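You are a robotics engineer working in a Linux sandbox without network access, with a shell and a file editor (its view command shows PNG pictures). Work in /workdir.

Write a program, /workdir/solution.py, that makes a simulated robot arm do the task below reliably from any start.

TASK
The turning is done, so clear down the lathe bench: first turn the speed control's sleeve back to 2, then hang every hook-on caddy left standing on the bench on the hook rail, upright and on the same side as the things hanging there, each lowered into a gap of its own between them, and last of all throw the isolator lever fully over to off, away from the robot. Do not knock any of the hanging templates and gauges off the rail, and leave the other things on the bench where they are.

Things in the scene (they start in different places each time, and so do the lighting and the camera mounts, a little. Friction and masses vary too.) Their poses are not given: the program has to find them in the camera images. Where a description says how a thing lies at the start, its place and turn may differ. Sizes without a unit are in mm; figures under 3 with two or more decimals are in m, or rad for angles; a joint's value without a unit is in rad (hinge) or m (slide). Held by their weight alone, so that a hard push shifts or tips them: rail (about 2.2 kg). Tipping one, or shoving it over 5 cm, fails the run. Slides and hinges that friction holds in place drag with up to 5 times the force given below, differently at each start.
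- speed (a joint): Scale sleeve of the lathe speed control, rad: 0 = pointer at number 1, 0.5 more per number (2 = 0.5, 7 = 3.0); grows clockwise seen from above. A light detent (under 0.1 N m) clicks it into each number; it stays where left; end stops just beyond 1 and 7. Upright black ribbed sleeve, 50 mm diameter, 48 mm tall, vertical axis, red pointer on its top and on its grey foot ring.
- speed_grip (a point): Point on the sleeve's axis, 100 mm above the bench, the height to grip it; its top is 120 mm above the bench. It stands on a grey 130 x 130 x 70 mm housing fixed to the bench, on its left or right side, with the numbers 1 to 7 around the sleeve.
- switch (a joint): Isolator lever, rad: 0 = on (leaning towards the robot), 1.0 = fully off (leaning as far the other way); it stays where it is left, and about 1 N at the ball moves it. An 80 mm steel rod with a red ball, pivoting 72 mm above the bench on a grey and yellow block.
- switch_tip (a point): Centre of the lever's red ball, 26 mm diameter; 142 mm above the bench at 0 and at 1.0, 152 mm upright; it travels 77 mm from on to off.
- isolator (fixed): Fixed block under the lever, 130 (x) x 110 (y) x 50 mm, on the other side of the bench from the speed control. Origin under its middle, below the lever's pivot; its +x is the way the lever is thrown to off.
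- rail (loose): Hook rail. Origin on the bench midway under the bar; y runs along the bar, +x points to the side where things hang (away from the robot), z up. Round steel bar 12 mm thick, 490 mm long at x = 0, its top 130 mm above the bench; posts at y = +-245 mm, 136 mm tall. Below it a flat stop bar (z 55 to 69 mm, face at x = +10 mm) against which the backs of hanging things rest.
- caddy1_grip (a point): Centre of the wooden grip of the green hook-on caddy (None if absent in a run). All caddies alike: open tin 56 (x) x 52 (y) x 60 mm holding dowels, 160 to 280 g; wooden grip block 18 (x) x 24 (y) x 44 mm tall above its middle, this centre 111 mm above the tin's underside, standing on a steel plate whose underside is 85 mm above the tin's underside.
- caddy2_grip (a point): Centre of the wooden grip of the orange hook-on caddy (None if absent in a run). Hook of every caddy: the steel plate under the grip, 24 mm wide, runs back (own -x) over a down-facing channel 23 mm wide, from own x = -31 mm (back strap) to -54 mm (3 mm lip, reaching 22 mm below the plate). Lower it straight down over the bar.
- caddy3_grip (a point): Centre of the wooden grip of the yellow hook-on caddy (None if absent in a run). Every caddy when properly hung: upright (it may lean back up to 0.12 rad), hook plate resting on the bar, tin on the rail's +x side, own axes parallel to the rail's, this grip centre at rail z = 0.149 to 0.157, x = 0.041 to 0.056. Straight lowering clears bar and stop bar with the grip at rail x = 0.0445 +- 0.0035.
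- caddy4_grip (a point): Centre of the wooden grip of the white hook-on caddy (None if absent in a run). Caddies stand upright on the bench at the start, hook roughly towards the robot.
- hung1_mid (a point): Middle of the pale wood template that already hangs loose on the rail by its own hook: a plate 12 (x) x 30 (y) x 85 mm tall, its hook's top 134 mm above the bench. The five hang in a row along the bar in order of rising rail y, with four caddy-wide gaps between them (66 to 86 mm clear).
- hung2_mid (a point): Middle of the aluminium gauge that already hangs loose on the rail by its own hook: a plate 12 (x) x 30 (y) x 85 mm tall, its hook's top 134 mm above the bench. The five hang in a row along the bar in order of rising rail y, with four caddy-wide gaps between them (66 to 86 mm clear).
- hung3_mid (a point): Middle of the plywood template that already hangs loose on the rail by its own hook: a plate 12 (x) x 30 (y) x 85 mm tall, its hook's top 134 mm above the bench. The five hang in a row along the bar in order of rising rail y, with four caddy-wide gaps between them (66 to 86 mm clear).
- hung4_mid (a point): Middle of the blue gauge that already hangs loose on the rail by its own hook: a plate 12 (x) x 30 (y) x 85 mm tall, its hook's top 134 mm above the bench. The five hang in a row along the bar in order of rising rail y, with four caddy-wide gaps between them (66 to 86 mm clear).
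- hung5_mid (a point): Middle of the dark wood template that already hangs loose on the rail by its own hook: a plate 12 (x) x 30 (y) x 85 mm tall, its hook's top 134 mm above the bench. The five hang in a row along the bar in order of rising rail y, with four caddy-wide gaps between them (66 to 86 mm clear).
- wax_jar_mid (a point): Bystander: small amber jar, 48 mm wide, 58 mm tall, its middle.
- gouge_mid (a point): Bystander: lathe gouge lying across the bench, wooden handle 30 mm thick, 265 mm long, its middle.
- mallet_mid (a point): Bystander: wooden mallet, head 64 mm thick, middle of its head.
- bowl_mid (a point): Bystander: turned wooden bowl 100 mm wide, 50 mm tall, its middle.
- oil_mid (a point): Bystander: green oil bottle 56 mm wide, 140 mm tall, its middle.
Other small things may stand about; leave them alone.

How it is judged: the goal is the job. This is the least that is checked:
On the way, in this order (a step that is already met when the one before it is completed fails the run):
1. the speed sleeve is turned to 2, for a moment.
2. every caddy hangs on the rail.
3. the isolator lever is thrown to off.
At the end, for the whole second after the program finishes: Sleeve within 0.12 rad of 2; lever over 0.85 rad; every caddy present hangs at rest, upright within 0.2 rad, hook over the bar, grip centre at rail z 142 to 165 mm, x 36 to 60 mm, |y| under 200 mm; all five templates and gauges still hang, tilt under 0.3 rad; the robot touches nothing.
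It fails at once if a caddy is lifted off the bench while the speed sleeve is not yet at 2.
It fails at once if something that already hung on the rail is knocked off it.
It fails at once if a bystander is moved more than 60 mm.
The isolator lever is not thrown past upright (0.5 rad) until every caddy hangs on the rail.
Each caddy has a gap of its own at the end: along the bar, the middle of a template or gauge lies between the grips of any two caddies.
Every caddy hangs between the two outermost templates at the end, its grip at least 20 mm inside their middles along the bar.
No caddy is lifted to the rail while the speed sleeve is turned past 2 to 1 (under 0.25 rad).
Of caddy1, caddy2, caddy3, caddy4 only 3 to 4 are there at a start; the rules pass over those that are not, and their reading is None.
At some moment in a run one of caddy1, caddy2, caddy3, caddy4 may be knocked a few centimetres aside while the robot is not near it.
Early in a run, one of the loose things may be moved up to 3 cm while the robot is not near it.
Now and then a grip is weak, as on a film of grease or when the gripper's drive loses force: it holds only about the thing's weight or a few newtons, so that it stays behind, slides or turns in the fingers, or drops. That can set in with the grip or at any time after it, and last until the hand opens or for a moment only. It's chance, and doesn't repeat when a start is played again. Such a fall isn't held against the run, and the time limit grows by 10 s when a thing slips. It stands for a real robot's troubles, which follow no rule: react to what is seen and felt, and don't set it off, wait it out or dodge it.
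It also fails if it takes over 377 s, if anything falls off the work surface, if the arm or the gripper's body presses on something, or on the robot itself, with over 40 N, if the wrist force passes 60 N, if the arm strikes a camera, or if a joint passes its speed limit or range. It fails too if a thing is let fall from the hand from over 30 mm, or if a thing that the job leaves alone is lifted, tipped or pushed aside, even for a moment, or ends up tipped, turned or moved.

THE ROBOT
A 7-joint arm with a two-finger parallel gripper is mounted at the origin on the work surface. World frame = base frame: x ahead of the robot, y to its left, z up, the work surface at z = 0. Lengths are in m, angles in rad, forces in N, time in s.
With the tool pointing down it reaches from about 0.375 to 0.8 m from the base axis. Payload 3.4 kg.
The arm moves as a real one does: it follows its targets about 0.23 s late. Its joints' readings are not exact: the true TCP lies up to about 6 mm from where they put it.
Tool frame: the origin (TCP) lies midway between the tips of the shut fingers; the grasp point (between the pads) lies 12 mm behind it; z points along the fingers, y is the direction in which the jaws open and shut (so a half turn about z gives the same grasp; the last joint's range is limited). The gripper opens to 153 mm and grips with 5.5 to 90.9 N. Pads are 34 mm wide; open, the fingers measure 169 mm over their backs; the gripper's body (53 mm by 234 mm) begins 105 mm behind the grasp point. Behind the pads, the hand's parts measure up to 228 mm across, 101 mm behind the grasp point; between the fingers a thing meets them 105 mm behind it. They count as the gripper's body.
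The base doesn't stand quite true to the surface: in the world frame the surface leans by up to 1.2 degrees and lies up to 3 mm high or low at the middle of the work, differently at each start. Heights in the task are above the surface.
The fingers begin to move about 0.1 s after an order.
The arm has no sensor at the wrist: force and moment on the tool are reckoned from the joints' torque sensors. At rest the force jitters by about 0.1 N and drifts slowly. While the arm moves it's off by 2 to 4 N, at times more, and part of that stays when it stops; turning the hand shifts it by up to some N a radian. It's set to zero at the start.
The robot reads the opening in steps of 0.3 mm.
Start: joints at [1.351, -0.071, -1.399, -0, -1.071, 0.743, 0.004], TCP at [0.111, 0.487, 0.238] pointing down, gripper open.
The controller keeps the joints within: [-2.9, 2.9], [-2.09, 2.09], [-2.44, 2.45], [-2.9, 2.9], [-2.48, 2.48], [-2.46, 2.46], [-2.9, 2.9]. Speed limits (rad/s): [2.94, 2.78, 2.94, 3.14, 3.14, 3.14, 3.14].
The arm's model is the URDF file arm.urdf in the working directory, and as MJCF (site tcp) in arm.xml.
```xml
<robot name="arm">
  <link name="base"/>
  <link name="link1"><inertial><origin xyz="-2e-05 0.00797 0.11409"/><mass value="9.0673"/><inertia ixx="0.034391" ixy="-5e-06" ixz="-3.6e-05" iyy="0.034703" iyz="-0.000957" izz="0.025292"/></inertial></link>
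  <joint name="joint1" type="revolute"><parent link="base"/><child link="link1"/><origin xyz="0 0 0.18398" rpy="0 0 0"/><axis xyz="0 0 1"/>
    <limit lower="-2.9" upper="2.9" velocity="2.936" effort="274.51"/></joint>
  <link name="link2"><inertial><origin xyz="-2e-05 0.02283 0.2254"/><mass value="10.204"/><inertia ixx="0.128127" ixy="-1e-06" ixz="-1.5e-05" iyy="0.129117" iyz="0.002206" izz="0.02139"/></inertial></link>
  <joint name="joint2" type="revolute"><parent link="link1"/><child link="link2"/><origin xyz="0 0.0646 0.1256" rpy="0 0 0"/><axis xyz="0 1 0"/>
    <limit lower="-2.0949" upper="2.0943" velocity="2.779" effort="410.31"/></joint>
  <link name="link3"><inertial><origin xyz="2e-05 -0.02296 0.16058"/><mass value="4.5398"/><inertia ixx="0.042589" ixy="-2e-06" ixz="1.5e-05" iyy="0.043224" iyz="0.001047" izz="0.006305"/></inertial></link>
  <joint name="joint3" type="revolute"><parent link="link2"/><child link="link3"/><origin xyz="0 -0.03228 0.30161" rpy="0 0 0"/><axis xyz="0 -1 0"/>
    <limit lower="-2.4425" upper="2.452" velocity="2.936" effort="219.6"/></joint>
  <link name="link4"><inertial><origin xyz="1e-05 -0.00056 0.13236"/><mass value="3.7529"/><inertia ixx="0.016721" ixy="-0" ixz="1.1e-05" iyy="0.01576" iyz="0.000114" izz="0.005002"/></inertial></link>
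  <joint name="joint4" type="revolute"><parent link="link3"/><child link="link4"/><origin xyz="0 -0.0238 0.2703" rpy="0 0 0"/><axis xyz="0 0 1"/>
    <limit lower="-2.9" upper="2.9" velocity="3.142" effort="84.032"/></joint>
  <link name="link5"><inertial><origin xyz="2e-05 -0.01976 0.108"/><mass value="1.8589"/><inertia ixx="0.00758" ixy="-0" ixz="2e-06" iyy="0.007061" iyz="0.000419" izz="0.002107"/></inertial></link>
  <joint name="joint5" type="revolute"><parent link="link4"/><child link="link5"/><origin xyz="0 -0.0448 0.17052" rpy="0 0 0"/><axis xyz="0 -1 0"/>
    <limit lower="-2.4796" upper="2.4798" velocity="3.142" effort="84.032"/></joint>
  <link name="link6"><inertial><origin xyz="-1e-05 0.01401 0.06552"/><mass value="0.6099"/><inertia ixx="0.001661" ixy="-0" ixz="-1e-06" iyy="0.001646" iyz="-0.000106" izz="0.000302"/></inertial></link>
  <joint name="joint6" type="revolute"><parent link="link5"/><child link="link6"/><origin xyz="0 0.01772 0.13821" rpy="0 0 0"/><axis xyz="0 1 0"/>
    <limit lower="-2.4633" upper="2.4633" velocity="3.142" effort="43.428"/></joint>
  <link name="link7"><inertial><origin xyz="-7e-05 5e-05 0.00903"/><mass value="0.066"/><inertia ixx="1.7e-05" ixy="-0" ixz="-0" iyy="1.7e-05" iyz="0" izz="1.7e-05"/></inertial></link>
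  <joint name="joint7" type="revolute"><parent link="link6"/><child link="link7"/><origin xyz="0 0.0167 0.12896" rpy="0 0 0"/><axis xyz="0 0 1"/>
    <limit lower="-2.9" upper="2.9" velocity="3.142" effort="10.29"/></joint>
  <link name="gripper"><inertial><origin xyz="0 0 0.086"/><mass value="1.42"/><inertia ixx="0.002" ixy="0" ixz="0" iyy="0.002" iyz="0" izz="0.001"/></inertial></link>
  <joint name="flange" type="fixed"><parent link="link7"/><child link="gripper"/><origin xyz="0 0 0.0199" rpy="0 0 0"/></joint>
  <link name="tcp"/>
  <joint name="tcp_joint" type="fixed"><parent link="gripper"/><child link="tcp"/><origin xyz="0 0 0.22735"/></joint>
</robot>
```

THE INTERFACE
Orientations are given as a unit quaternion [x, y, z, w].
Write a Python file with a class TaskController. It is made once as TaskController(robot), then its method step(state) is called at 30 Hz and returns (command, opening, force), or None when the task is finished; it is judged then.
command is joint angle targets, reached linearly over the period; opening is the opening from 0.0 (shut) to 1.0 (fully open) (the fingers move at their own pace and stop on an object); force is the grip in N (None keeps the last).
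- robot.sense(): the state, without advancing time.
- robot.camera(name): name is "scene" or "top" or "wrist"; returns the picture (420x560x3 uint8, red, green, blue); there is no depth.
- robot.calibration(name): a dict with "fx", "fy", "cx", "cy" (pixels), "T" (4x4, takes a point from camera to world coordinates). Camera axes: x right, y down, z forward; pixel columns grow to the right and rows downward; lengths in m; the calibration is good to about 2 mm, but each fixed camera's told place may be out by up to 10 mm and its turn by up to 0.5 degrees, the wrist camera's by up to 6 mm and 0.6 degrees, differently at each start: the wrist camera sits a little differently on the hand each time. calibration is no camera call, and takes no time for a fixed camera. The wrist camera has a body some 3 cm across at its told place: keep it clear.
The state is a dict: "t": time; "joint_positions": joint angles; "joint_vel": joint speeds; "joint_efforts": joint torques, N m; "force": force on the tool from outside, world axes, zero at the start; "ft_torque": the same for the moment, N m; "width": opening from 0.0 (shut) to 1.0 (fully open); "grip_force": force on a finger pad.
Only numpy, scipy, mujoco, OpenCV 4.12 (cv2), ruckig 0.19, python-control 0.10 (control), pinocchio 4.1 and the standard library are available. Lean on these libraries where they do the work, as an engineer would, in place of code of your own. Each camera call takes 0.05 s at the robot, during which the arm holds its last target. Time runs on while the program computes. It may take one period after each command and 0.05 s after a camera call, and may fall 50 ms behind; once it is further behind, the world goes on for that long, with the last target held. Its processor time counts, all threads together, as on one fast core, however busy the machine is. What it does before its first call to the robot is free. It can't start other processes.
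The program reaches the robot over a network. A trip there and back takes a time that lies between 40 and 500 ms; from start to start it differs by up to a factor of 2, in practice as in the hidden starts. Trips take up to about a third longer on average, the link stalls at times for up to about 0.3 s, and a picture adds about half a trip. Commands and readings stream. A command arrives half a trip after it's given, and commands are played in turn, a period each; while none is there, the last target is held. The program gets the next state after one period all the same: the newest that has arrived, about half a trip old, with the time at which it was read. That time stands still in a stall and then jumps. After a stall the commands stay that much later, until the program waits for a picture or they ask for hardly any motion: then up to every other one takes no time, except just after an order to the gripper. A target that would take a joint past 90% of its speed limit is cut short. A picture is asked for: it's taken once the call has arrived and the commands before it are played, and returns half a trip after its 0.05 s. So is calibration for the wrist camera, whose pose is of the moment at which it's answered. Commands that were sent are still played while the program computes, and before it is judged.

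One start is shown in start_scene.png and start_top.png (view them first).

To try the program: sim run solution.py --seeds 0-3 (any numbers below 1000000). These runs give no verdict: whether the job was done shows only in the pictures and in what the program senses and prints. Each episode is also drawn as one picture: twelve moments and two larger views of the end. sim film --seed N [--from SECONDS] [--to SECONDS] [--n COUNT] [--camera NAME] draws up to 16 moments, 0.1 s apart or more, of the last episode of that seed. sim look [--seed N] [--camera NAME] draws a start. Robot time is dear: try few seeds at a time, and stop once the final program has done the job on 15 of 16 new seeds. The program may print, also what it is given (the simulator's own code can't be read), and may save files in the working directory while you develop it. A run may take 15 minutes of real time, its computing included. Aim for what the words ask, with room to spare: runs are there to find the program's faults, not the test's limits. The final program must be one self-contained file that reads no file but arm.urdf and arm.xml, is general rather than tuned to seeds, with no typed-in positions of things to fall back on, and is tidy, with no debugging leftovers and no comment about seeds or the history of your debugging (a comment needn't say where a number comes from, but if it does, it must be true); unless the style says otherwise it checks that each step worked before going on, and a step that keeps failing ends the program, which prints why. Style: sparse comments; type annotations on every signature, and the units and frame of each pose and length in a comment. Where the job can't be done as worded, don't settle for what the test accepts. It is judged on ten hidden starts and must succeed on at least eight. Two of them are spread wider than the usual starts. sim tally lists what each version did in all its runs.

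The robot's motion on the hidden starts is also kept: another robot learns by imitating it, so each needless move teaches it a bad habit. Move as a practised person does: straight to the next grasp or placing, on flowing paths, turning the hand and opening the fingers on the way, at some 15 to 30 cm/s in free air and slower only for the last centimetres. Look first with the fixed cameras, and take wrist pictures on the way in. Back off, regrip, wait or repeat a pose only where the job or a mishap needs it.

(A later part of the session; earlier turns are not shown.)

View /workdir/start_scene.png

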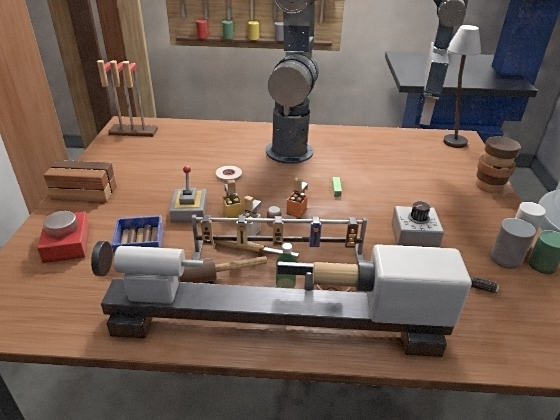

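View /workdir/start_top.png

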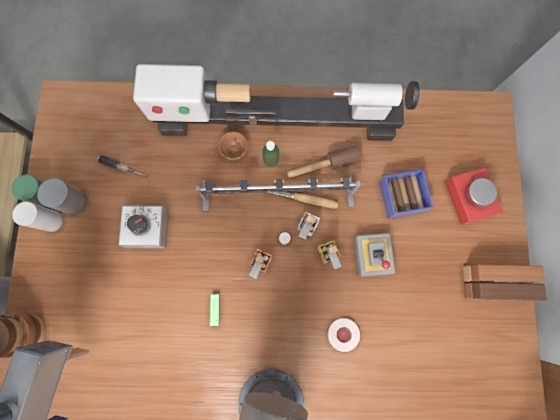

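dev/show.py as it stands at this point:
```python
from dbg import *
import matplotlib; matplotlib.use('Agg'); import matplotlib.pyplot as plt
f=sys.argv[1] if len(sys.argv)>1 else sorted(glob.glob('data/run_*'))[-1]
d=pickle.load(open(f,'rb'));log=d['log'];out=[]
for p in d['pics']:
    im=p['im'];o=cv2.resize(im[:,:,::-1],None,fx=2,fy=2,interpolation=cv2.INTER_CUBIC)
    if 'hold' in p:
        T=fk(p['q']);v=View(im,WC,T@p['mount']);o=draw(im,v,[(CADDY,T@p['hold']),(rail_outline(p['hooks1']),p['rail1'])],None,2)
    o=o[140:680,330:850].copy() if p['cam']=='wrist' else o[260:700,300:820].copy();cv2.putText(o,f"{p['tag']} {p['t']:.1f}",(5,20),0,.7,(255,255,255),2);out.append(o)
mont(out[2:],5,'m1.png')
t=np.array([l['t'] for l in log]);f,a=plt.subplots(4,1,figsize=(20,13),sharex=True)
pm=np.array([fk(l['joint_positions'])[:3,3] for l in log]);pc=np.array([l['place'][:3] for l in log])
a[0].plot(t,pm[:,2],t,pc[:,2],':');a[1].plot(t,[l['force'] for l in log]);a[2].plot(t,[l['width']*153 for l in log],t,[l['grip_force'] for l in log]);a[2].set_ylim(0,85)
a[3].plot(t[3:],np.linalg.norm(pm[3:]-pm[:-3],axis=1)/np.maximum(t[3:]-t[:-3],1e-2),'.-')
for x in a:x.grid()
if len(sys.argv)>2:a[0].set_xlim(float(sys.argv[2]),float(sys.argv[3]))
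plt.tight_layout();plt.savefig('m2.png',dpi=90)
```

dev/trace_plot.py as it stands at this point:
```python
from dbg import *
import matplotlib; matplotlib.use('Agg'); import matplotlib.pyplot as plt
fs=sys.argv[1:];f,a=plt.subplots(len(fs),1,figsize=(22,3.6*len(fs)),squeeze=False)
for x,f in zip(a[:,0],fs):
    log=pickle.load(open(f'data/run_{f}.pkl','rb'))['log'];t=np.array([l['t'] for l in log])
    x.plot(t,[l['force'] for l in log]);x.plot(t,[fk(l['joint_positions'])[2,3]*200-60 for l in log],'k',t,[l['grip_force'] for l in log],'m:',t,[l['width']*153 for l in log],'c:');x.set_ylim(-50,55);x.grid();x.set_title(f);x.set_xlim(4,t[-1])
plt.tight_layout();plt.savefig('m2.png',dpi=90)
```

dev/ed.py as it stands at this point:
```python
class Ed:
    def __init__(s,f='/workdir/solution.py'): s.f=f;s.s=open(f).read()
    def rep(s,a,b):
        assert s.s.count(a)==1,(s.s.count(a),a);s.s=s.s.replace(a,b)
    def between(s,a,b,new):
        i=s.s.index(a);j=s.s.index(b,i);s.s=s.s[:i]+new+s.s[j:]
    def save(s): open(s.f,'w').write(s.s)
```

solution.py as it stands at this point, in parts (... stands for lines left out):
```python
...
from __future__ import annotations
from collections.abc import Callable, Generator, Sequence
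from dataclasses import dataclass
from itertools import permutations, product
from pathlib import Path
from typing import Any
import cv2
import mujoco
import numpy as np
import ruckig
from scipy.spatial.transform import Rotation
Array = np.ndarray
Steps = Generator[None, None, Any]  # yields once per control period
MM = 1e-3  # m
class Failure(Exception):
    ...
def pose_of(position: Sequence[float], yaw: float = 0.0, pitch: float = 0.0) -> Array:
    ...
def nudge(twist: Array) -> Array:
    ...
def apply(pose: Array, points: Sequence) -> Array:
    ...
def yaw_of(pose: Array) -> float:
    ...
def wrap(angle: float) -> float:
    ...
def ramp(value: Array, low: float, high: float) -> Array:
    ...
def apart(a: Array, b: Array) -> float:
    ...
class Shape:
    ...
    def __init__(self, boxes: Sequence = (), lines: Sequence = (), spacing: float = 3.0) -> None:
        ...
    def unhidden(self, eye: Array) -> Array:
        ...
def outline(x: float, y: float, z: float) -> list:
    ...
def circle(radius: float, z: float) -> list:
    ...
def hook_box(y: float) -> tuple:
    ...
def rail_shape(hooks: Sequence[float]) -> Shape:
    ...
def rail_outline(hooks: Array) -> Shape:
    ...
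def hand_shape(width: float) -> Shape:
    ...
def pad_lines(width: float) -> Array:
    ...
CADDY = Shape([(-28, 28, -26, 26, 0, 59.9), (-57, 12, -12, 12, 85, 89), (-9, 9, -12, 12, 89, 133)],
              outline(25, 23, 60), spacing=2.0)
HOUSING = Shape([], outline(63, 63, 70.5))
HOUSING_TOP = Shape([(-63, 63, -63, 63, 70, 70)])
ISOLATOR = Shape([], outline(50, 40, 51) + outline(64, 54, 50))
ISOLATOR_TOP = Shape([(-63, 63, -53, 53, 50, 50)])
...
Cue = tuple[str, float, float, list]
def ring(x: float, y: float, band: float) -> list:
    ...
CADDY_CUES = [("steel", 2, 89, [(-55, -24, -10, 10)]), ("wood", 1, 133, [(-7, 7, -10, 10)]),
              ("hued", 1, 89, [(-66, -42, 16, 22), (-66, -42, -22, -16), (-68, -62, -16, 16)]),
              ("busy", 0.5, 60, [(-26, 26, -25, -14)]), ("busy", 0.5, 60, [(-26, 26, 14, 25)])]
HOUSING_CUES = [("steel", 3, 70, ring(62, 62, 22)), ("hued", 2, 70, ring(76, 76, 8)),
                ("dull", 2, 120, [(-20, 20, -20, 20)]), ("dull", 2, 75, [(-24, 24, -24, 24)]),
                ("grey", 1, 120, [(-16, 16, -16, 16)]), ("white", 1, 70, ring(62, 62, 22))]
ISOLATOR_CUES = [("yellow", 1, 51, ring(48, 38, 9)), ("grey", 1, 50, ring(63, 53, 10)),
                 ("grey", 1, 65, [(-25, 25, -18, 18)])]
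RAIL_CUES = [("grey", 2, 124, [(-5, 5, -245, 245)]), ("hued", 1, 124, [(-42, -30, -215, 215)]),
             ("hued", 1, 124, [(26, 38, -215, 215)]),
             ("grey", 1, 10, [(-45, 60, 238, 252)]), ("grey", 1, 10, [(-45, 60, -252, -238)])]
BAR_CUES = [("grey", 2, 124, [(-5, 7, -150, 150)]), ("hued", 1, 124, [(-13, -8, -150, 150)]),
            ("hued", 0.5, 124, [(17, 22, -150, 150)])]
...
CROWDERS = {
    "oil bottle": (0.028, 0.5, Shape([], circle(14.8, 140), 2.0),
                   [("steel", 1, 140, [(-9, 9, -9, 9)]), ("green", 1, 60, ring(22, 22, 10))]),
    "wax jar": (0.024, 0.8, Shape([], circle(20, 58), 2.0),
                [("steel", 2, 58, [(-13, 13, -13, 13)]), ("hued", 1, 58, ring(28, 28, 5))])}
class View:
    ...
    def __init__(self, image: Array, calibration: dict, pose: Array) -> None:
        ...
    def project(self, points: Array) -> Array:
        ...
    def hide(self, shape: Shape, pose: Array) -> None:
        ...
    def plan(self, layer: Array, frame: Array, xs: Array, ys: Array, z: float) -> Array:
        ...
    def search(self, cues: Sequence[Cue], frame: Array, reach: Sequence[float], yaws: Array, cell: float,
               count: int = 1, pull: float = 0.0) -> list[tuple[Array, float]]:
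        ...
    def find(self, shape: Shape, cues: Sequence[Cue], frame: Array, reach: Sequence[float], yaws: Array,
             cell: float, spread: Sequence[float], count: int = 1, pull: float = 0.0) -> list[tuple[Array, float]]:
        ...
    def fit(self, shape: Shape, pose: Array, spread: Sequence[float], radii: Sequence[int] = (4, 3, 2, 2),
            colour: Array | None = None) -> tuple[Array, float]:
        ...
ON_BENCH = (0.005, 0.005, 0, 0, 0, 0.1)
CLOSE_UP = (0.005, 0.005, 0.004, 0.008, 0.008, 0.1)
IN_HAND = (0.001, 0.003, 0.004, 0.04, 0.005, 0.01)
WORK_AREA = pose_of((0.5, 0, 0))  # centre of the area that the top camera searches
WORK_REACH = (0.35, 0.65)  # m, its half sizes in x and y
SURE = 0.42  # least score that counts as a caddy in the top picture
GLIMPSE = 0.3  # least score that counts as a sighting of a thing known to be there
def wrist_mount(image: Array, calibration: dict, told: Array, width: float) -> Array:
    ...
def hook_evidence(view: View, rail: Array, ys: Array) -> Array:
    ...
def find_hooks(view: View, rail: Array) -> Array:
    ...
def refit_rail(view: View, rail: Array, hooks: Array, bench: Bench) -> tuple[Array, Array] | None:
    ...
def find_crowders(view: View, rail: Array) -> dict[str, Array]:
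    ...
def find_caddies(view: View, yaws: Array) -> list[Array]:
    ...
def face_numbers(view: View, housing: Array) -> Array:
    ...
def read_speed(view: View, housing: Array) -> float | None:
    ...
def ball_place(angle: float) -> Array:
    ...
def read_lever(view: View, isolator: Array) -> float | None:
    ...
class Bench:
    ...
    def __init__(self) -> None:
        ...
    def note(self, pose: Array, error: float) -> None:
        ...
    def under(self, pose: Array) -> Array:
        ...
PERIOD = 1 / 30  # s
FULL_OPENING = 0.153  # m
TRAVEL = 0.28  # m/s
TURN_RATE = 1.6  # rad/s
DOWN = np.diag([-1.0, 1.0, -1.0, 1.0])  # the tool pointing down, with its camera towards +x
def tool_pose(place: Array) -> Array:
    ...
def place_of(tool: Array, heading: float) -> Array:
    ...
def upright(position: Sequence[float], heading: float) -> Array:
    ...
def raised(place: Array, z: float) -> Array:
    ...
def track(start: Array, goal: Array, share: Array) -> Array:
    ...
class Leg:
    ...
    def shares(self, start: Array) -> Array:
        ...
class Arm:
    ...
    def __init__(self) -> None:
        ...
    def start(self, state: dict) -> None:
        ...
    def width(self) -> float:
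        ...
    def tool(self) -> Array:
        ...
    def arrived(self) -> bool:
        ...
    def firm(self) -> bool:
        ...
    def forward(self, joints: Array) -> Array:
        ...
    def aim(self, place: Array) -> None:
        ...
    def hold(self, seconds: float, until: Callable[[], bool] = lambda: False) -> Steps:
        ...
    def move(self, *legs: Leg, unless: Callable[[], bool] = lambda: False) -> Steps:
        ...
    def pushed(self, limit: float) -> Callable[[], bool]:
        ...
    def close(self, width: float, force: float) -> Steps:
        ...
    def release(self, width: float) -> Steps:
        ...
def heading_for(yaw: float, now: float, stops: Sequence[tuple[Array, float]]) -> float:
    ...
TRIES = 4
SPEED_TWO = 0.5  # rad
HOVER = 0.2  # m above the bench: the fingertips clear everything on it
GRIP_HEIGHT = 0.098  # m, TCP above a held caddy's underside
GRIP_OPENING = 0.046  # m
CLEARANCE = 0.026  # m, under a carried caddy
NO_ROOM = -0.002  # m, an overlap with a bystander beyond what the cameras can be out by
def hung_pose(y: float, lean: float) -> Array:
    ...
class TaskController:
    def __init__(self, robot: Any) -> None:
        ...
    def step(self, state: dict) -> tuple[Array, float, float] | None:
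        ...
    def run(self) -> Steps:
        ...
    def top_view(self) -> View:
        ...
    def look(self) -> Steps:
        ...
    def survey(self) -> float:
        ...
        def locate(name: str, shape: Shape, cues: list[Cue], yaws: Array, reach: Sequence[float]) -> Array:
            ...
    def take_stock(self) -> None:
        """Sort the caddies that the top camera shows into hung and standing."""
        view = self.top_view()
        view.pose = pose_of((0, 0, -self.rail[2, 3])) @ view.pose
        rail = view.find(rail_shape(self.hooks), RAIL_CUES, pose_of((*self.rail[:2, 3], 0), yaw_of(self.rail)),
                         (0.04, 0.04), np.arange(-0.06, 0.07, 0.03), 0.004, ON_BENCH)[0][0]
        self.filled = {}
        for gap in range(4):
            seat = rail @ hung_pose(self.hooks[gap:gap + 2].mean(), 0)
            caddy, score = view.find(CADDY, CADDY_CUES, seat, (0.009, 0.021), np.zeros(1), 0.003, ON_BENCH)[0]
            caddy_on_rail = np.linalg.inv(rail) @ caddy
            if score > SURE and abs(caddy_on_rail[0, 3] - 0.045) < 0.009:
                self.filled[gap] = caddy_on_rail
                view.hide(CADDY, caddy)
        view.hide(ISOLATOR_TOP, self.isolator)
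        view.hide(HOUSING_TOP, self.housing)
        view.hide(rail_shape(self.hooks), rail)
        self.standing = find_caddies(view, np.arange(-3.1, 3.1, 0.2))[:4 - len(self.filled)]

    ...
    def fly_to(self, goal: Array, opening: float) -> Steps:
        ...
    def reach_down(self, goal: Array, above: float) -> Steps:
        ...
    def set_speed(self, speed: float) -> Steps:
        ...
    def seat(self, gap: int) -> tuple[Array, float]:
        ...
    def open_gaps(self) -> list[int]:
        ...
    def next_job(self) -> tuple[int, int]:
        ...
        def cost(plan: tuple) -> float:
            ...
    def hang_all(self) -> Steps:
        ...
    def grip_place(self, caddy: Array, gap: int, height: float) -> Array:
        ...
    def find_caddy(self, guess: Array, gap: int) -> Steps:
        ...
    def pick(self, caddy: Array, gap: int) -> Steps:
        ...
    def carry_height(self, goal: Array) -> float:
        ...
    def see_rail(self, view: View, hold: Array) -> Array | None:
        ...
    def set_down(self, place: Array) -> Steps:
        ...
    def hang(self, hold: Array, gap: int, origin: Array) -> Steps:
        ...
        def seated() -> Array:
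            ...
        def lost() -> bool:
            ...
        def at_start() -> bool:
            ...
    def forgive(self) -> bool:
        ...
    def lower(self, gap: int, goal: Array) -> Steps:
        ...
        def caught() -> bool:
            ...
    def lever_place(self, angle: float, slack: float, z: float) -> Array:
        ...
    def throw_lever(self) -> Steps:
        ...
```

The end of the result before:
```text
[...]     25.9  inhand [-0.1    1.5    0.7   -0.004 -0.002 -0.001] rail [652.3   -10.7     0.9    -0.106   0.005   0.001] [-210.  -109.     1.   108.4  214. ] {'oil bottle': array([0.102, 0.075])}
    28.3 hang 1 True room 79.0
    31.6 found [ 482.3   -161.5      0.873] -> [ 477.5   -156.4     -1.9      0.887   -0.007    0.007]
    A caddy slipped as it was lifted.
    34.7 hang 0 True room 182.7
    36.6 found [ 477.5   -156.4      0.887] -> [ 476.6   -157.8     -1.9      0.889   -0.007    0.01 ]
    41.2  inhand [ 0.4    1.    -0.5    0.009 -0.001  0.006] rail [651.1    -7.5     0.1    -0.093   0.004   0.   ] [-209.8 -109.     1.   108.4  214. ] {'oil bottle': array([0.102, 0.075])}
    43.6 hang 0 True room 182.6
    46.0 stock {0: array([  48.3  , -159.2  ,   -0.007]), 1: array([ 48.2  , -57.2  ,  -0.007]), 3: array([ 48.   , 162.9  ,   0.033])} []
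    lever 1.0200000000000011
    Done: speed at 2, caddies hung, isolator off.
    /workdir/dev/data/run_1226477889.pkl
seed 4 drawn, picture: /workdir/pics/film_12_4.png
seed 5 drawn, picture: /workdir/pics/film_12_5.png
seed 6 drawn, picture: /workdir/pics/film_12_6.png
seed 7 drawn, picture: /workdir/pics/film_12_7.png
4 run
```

```bash
cd /workdir/dev; python show.py data/run_1234767881.pkl; python trace_plot.py 1240275807 1234767881 1256804360 1226477889
```

View /workdir/dev/m2.png

View /workdir/dev/m1.png

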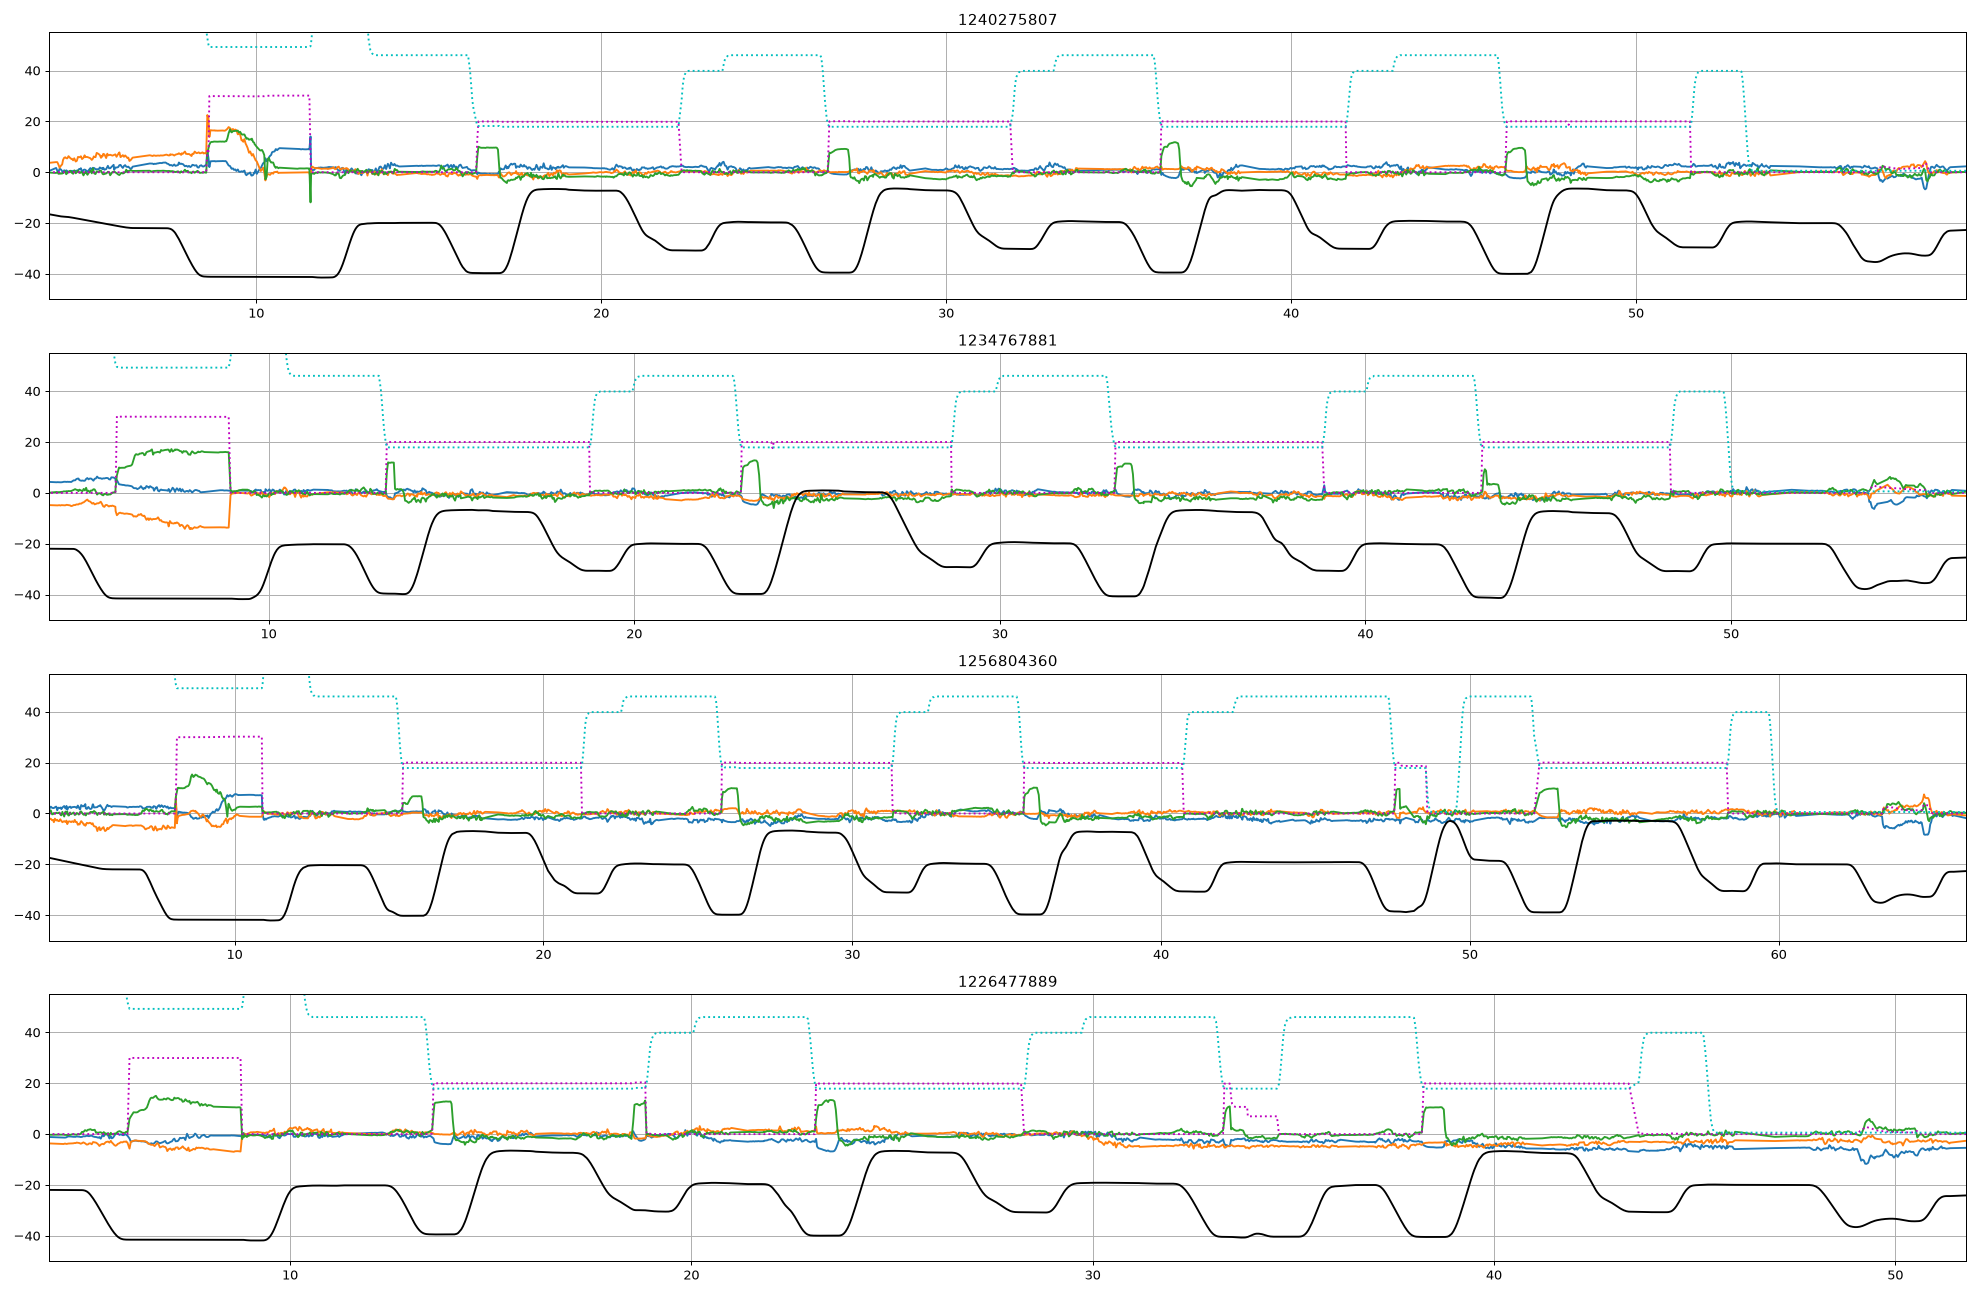

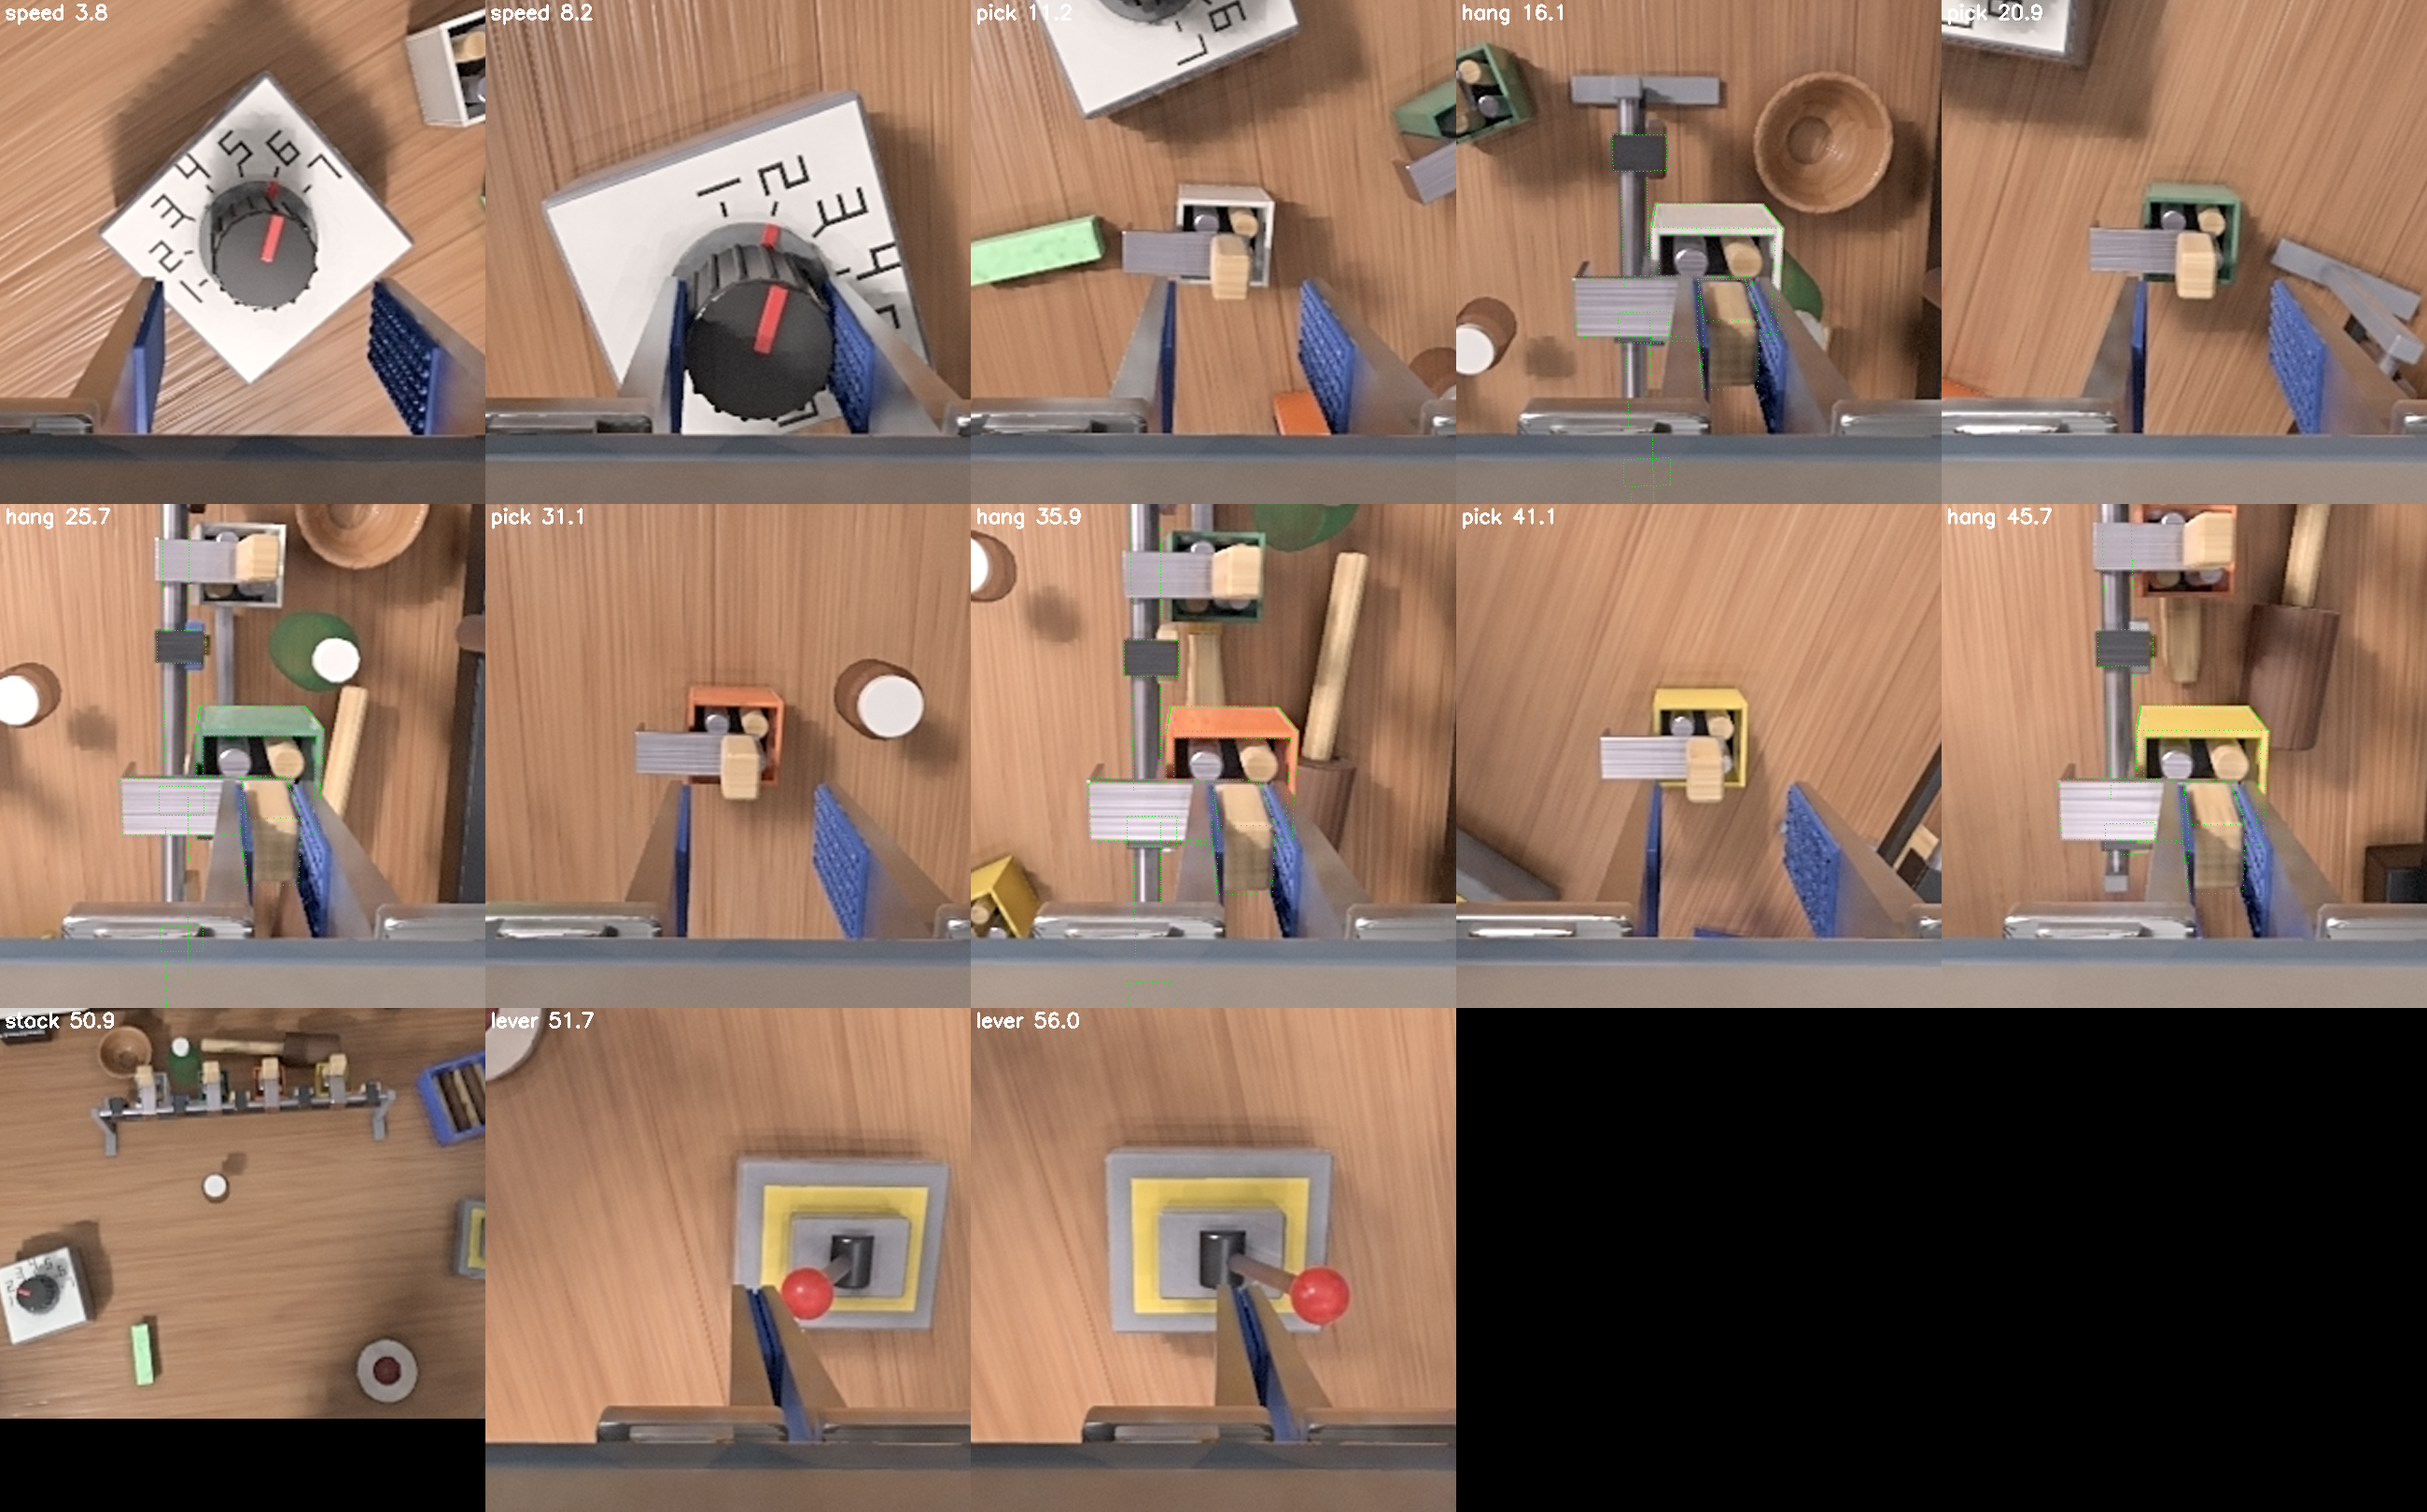

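```bash
cd /workdir/dev; python - <<'E'
from ed import *
e=Ed()
e.rep("seat = rail @ hung_pose(self.hooks[gap:gap + 2].mean(), 0)","seat = rail @ pose_of((0.048, self.hooks[gap:gap + 2].mean(), 0.043))")
e.rep("abs(caddy_on_rail[0, 3] - 0.045) < 0.009","abs(caddy_on_rail[0, 3] - 0.048) < 0.008")
e.save()
E
cd ..; for s in 17 24 90 113; do sim run dev/wrap.py --seeds $s > dev/out_$s.txt & done; wait; cat dev/out_{17,24,90,113}.txt | cut -c1-230
```

```text
seed 17: ran (49.07 s, 1.37 s of it while the program computed)
  peaks (forces smoothed over 0.04 s; joint_speed as a share of its limit): {'wrist_N': 12.72, 'joint_speed': 0.5}
  printed:
    dial 2.011
    dial 1.992
    dial 0.514
    9.3 speed 2.01 [530.5   446.9     1.7     0.01   -0.      0.003] [ 0.011 -0.017]
    12.6 found [589.    119.      0.217] -> [590.1   122.7     3.      0.251  -0.006  -0.002]
    16.8  inhand [-0.3    2.2    0.9   -0.005 -0.002  0.008] rail [474.5   70.9    1.7    0.01   0.01   0.  ] [-212.  -107.     0.   100.7  207.5] {}
    19.3 hang 2 True room 1000.0
    21.7 found [410.5   150.7    -0.355] -> [411.5   153.1     2.1    -0.392  -0.012   0.006]
    26.5  inhand [-0.5    1.2   -0.1   -0.004 -0.002  0.017] rail [475.9    69.9     2.      0.011   0.011  -0.   ] [-212.  -107.    -0.2  101.3  207.5] {}
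    29.2 hang 1 True room 1000.0
    32.5 found [ 403.4   -346.6      0.174] -> [ 400.8   -345.3     -4.2      0.141   -0.013    0.004]
    37.4  inhand [-0.2    3.2   -1.    -0.001 -0.001  0.015] rail [476.4    71.1    -0.2     0.012   0.008   0.001] [-212.  -107.4    0.2  101.3  207.5] {}
    39.9 hang 0 True room 1000.0
    41.6 stock {0: array([  45.4  , -159.7  ,    0.007]), 1: array([ 46.2  , -55.   ,  -0.004]), 2: array([48.   , 50.8  ,  0.014])} []
    lever 1.000000000000001
    Done: speed at 2, caddies hung, isolator off.
    /workdir/dev/data/run_1348626088.pkl
seed 17 drawn, picture: /workdir/pics/film_16_17.png
1 run
seed 24: ran (52.51 s, 1.37 s of it while the program computed)
  peaks (forces smoothed over 0.04 s; joint_speed as a share of its limit): {'wrist_N': 33.9, 'joint_speed': 0.48}
  printed:
    dial 1.845
    dial 1.996
    dial 0.486
    11.8 speed 1.84 [ 429.2   -470.8     -3.8     -0.477   -0.004   -0.003] [ 0.001 -0.02 ]
    14.7 found [ 521.7   -251.5     -0.581] -> [ 527.5   -248.7     -2.1     -0.548   -0.002    0.007]
    19.9  inhand [-0.4    0.8   -2.     0.003 -0.001  0.008] rail [522.9   102.7     0.2     0.039   0.002   0.   ] [-212.  -107.    -1.   104.7  209. ] {'oil bottle': array([ 0.103, -0.127])}
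    22.7 hang 1 True room 27.3
    25.6 found [ 404.6   -151.1      0.478] -> [ 410.3   -148.5     -3.8      0.478   -0.015    0.002]
    31.0  inhand [-0.1    2.4    0.4   -0.007 -0.001  0.013] rail [522.6   102.7    -0.2     0.04    0.004   0.   ] [-212.  -107.    -1.   103.3  210. ] {'oil bottle': array([ 0.103, -0.127])}
    33.8 hang 2 True room 127.0
    36.6 found [389.6   312.7     0.027] -> [402.1   316.3     4.3     0.007  -0.01    0.007]
    41.2  inhand [-0.2    1.    -0.2   -0.006 -0.001  0.016] rail [522.6   100.7     2.      0.04    0.005   0.   ] [-212.  -107.    -1.   103.3  209.7] {'oil bottle': array([ 0.103, -0.127])}
    43.9 hang 3 True room 231.2
    45.1 stock {1: array([ 48.8  , -53.2  ,  -0.005]), 2: array([47.6  , 42.3  , -0.001]), 3: array([ 44.2  , 166.4  ,   0.089])} []
    lever 1.000000000000001
    Done: speed at 2, caddies hung, isolator off.
    /workdir/dev/data/run_1351333013.pkl
seed 24 drawn, picture: /workdir/pics/film_15_24.png
1 run
seed 90: ran (42.25 s, 1.48 s of it while the program computed)
  peaks (forces smoothed over 0.04 s; joint_speed as a share of its limit): {'wrist_N': 15.05, 'joint_speed': 0.5}
  printed:
    dial 2.491
    dial 2.46
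    dial 0.505
    8.8 speed 2.49 [365.8   411.4   -11.4     0.26    0.002  -0.006] [0.001 0.004]
    11.7 found [457.2   201.9     0.466] -> [456.3   196.3    -2.8     0.449  -0.01   -0.014]
    16.4  inhand [-0.3   -0.3    0.4   -0.002 -0.002 -0.01 ] rail [655.2    29.1     0.5    -0.002  -0.007  -0.   ] [-207.  -106.     0.   102.   209.9] {'oil bottle': array([ 0.078, -0.048])}
    18.7 hang 3 True room 150.1
    20.9 found [581.4  168.8   -0.49] -> [578.    162.6    -0.3    -0.537  -0.018  -0.005]
    25.3  inhand [-0.1   -0.1    0.3   -0.004 -0.001 -0.001] rail [655.7    28.     -0.      0.001  -0.004  -0.   ] [-207.  -106.     0.   101.5  210.2] {'oil bottle': array([ 0.078, -0.048])}
    27.8 hang 2 True room 44.9
    30.7 found [ 524.9  -178.4    -0.25] -> [ 519.    -184.8      1.6     -0.282   -0.009   -0.005]
    35.2  inhand [-0.2    0.3   -0.1   -0.001 -0.001 -0.007] rail [657.5    28.      2.5     0.001  -0.003  -0.   ] [-207.  -105.3    0.2  101.5  210.2] {'oil bottle': array([ 0.078, -0.048])}
    37.6 hang 0 True room 54.2
    40.0 stock {0: array([  50.2  , -156.5  ,    0.009]), 2: array([50.   , 50.2  , -0.004]), 3: array([ 42.3  , 158.   ,   0.033])} [array([424.8  ,  14.2  ,   0.   ,  -0.572,   0.   ,   0.   ])]
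    Stopped: no free gap is left that takes a caddy without pushing the oil bottle; the isolator stays on.
    /workdir/dev/data/run_1339759579.pkl
seed 90 drawn, picture: /workdir/pics/film_13_90.png
1 run
seed 113: ran (52.11 s, 1.34 s of it while the program computed)
  peaks (forces smoothed over 0.04 s; joint_speed as a share of its limit): {'wrist_N': 17.76, 'joint_speed': 0.49}
  printed:
    dial 1.995
    dial 2.013
    dial 0.475
    12.1 speed 2.0 [ 401.    -444.9     -5.8     -0.36     0.005    0.005] [-0.016 -0.01 ]
    15.5 found [ 547.5   -122.      -0.021] -> [ 555.1   -119.3      1.8      0.023   -0.      -0.001]
    19.8  inhand [-0.6    0.3   -0.7    0.002 -0.002  0.001] rail [457.    -91.7     0.9     0.021   0.012  -0.001] [-209.  -108.    -2.5  100.2  216. ] {}
    22.4 hang 1 True room 1000.0
    24.9 found [ 381.4  -246.     -0.36] -> [ 401.5   -226.1      0.3     -0.344   -0.015   -0.002]
    29.9  inhand [-0.7    1.9    0.1   -0.001 -0.002  0.002] rail [457.1   -91.7     2.6     0.02    0.011  -0.   ] [-209.  -108.    -2.5  100.4  216.3] {}
    32.7 hang 2 True room 1000.0
    35.8 found [398.6   260.9     0.702] -> [407.4   259.      3.4     0.662  -0.013   0.   ]
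    40.5  inhand [-0.6    0.6    0.3   -0.    -0.001  0.005] rail [456.3   -92.7     2.9     0.015   0.009  -0.   ] [-209.  -108.    -2.5  100.4  215.7] {}
    43.1 hang 3 True room 1000.0
    44.7 stock {1: array([ 46.6  , -55.3  ,   0.021]), 2: array([47.9  , 49.3  ,  0.032]), 3: array([ 47.6  , 156.5  ,   0.018])} []
    lever 1.0100000000000011
    Done: speed at 2, caddies hung, isolator off.
    /workdir/dev/data/run_1349568252.pkl
seed 113 drawn, picture: /workdir/pics/film_14_113.png
1 run
```

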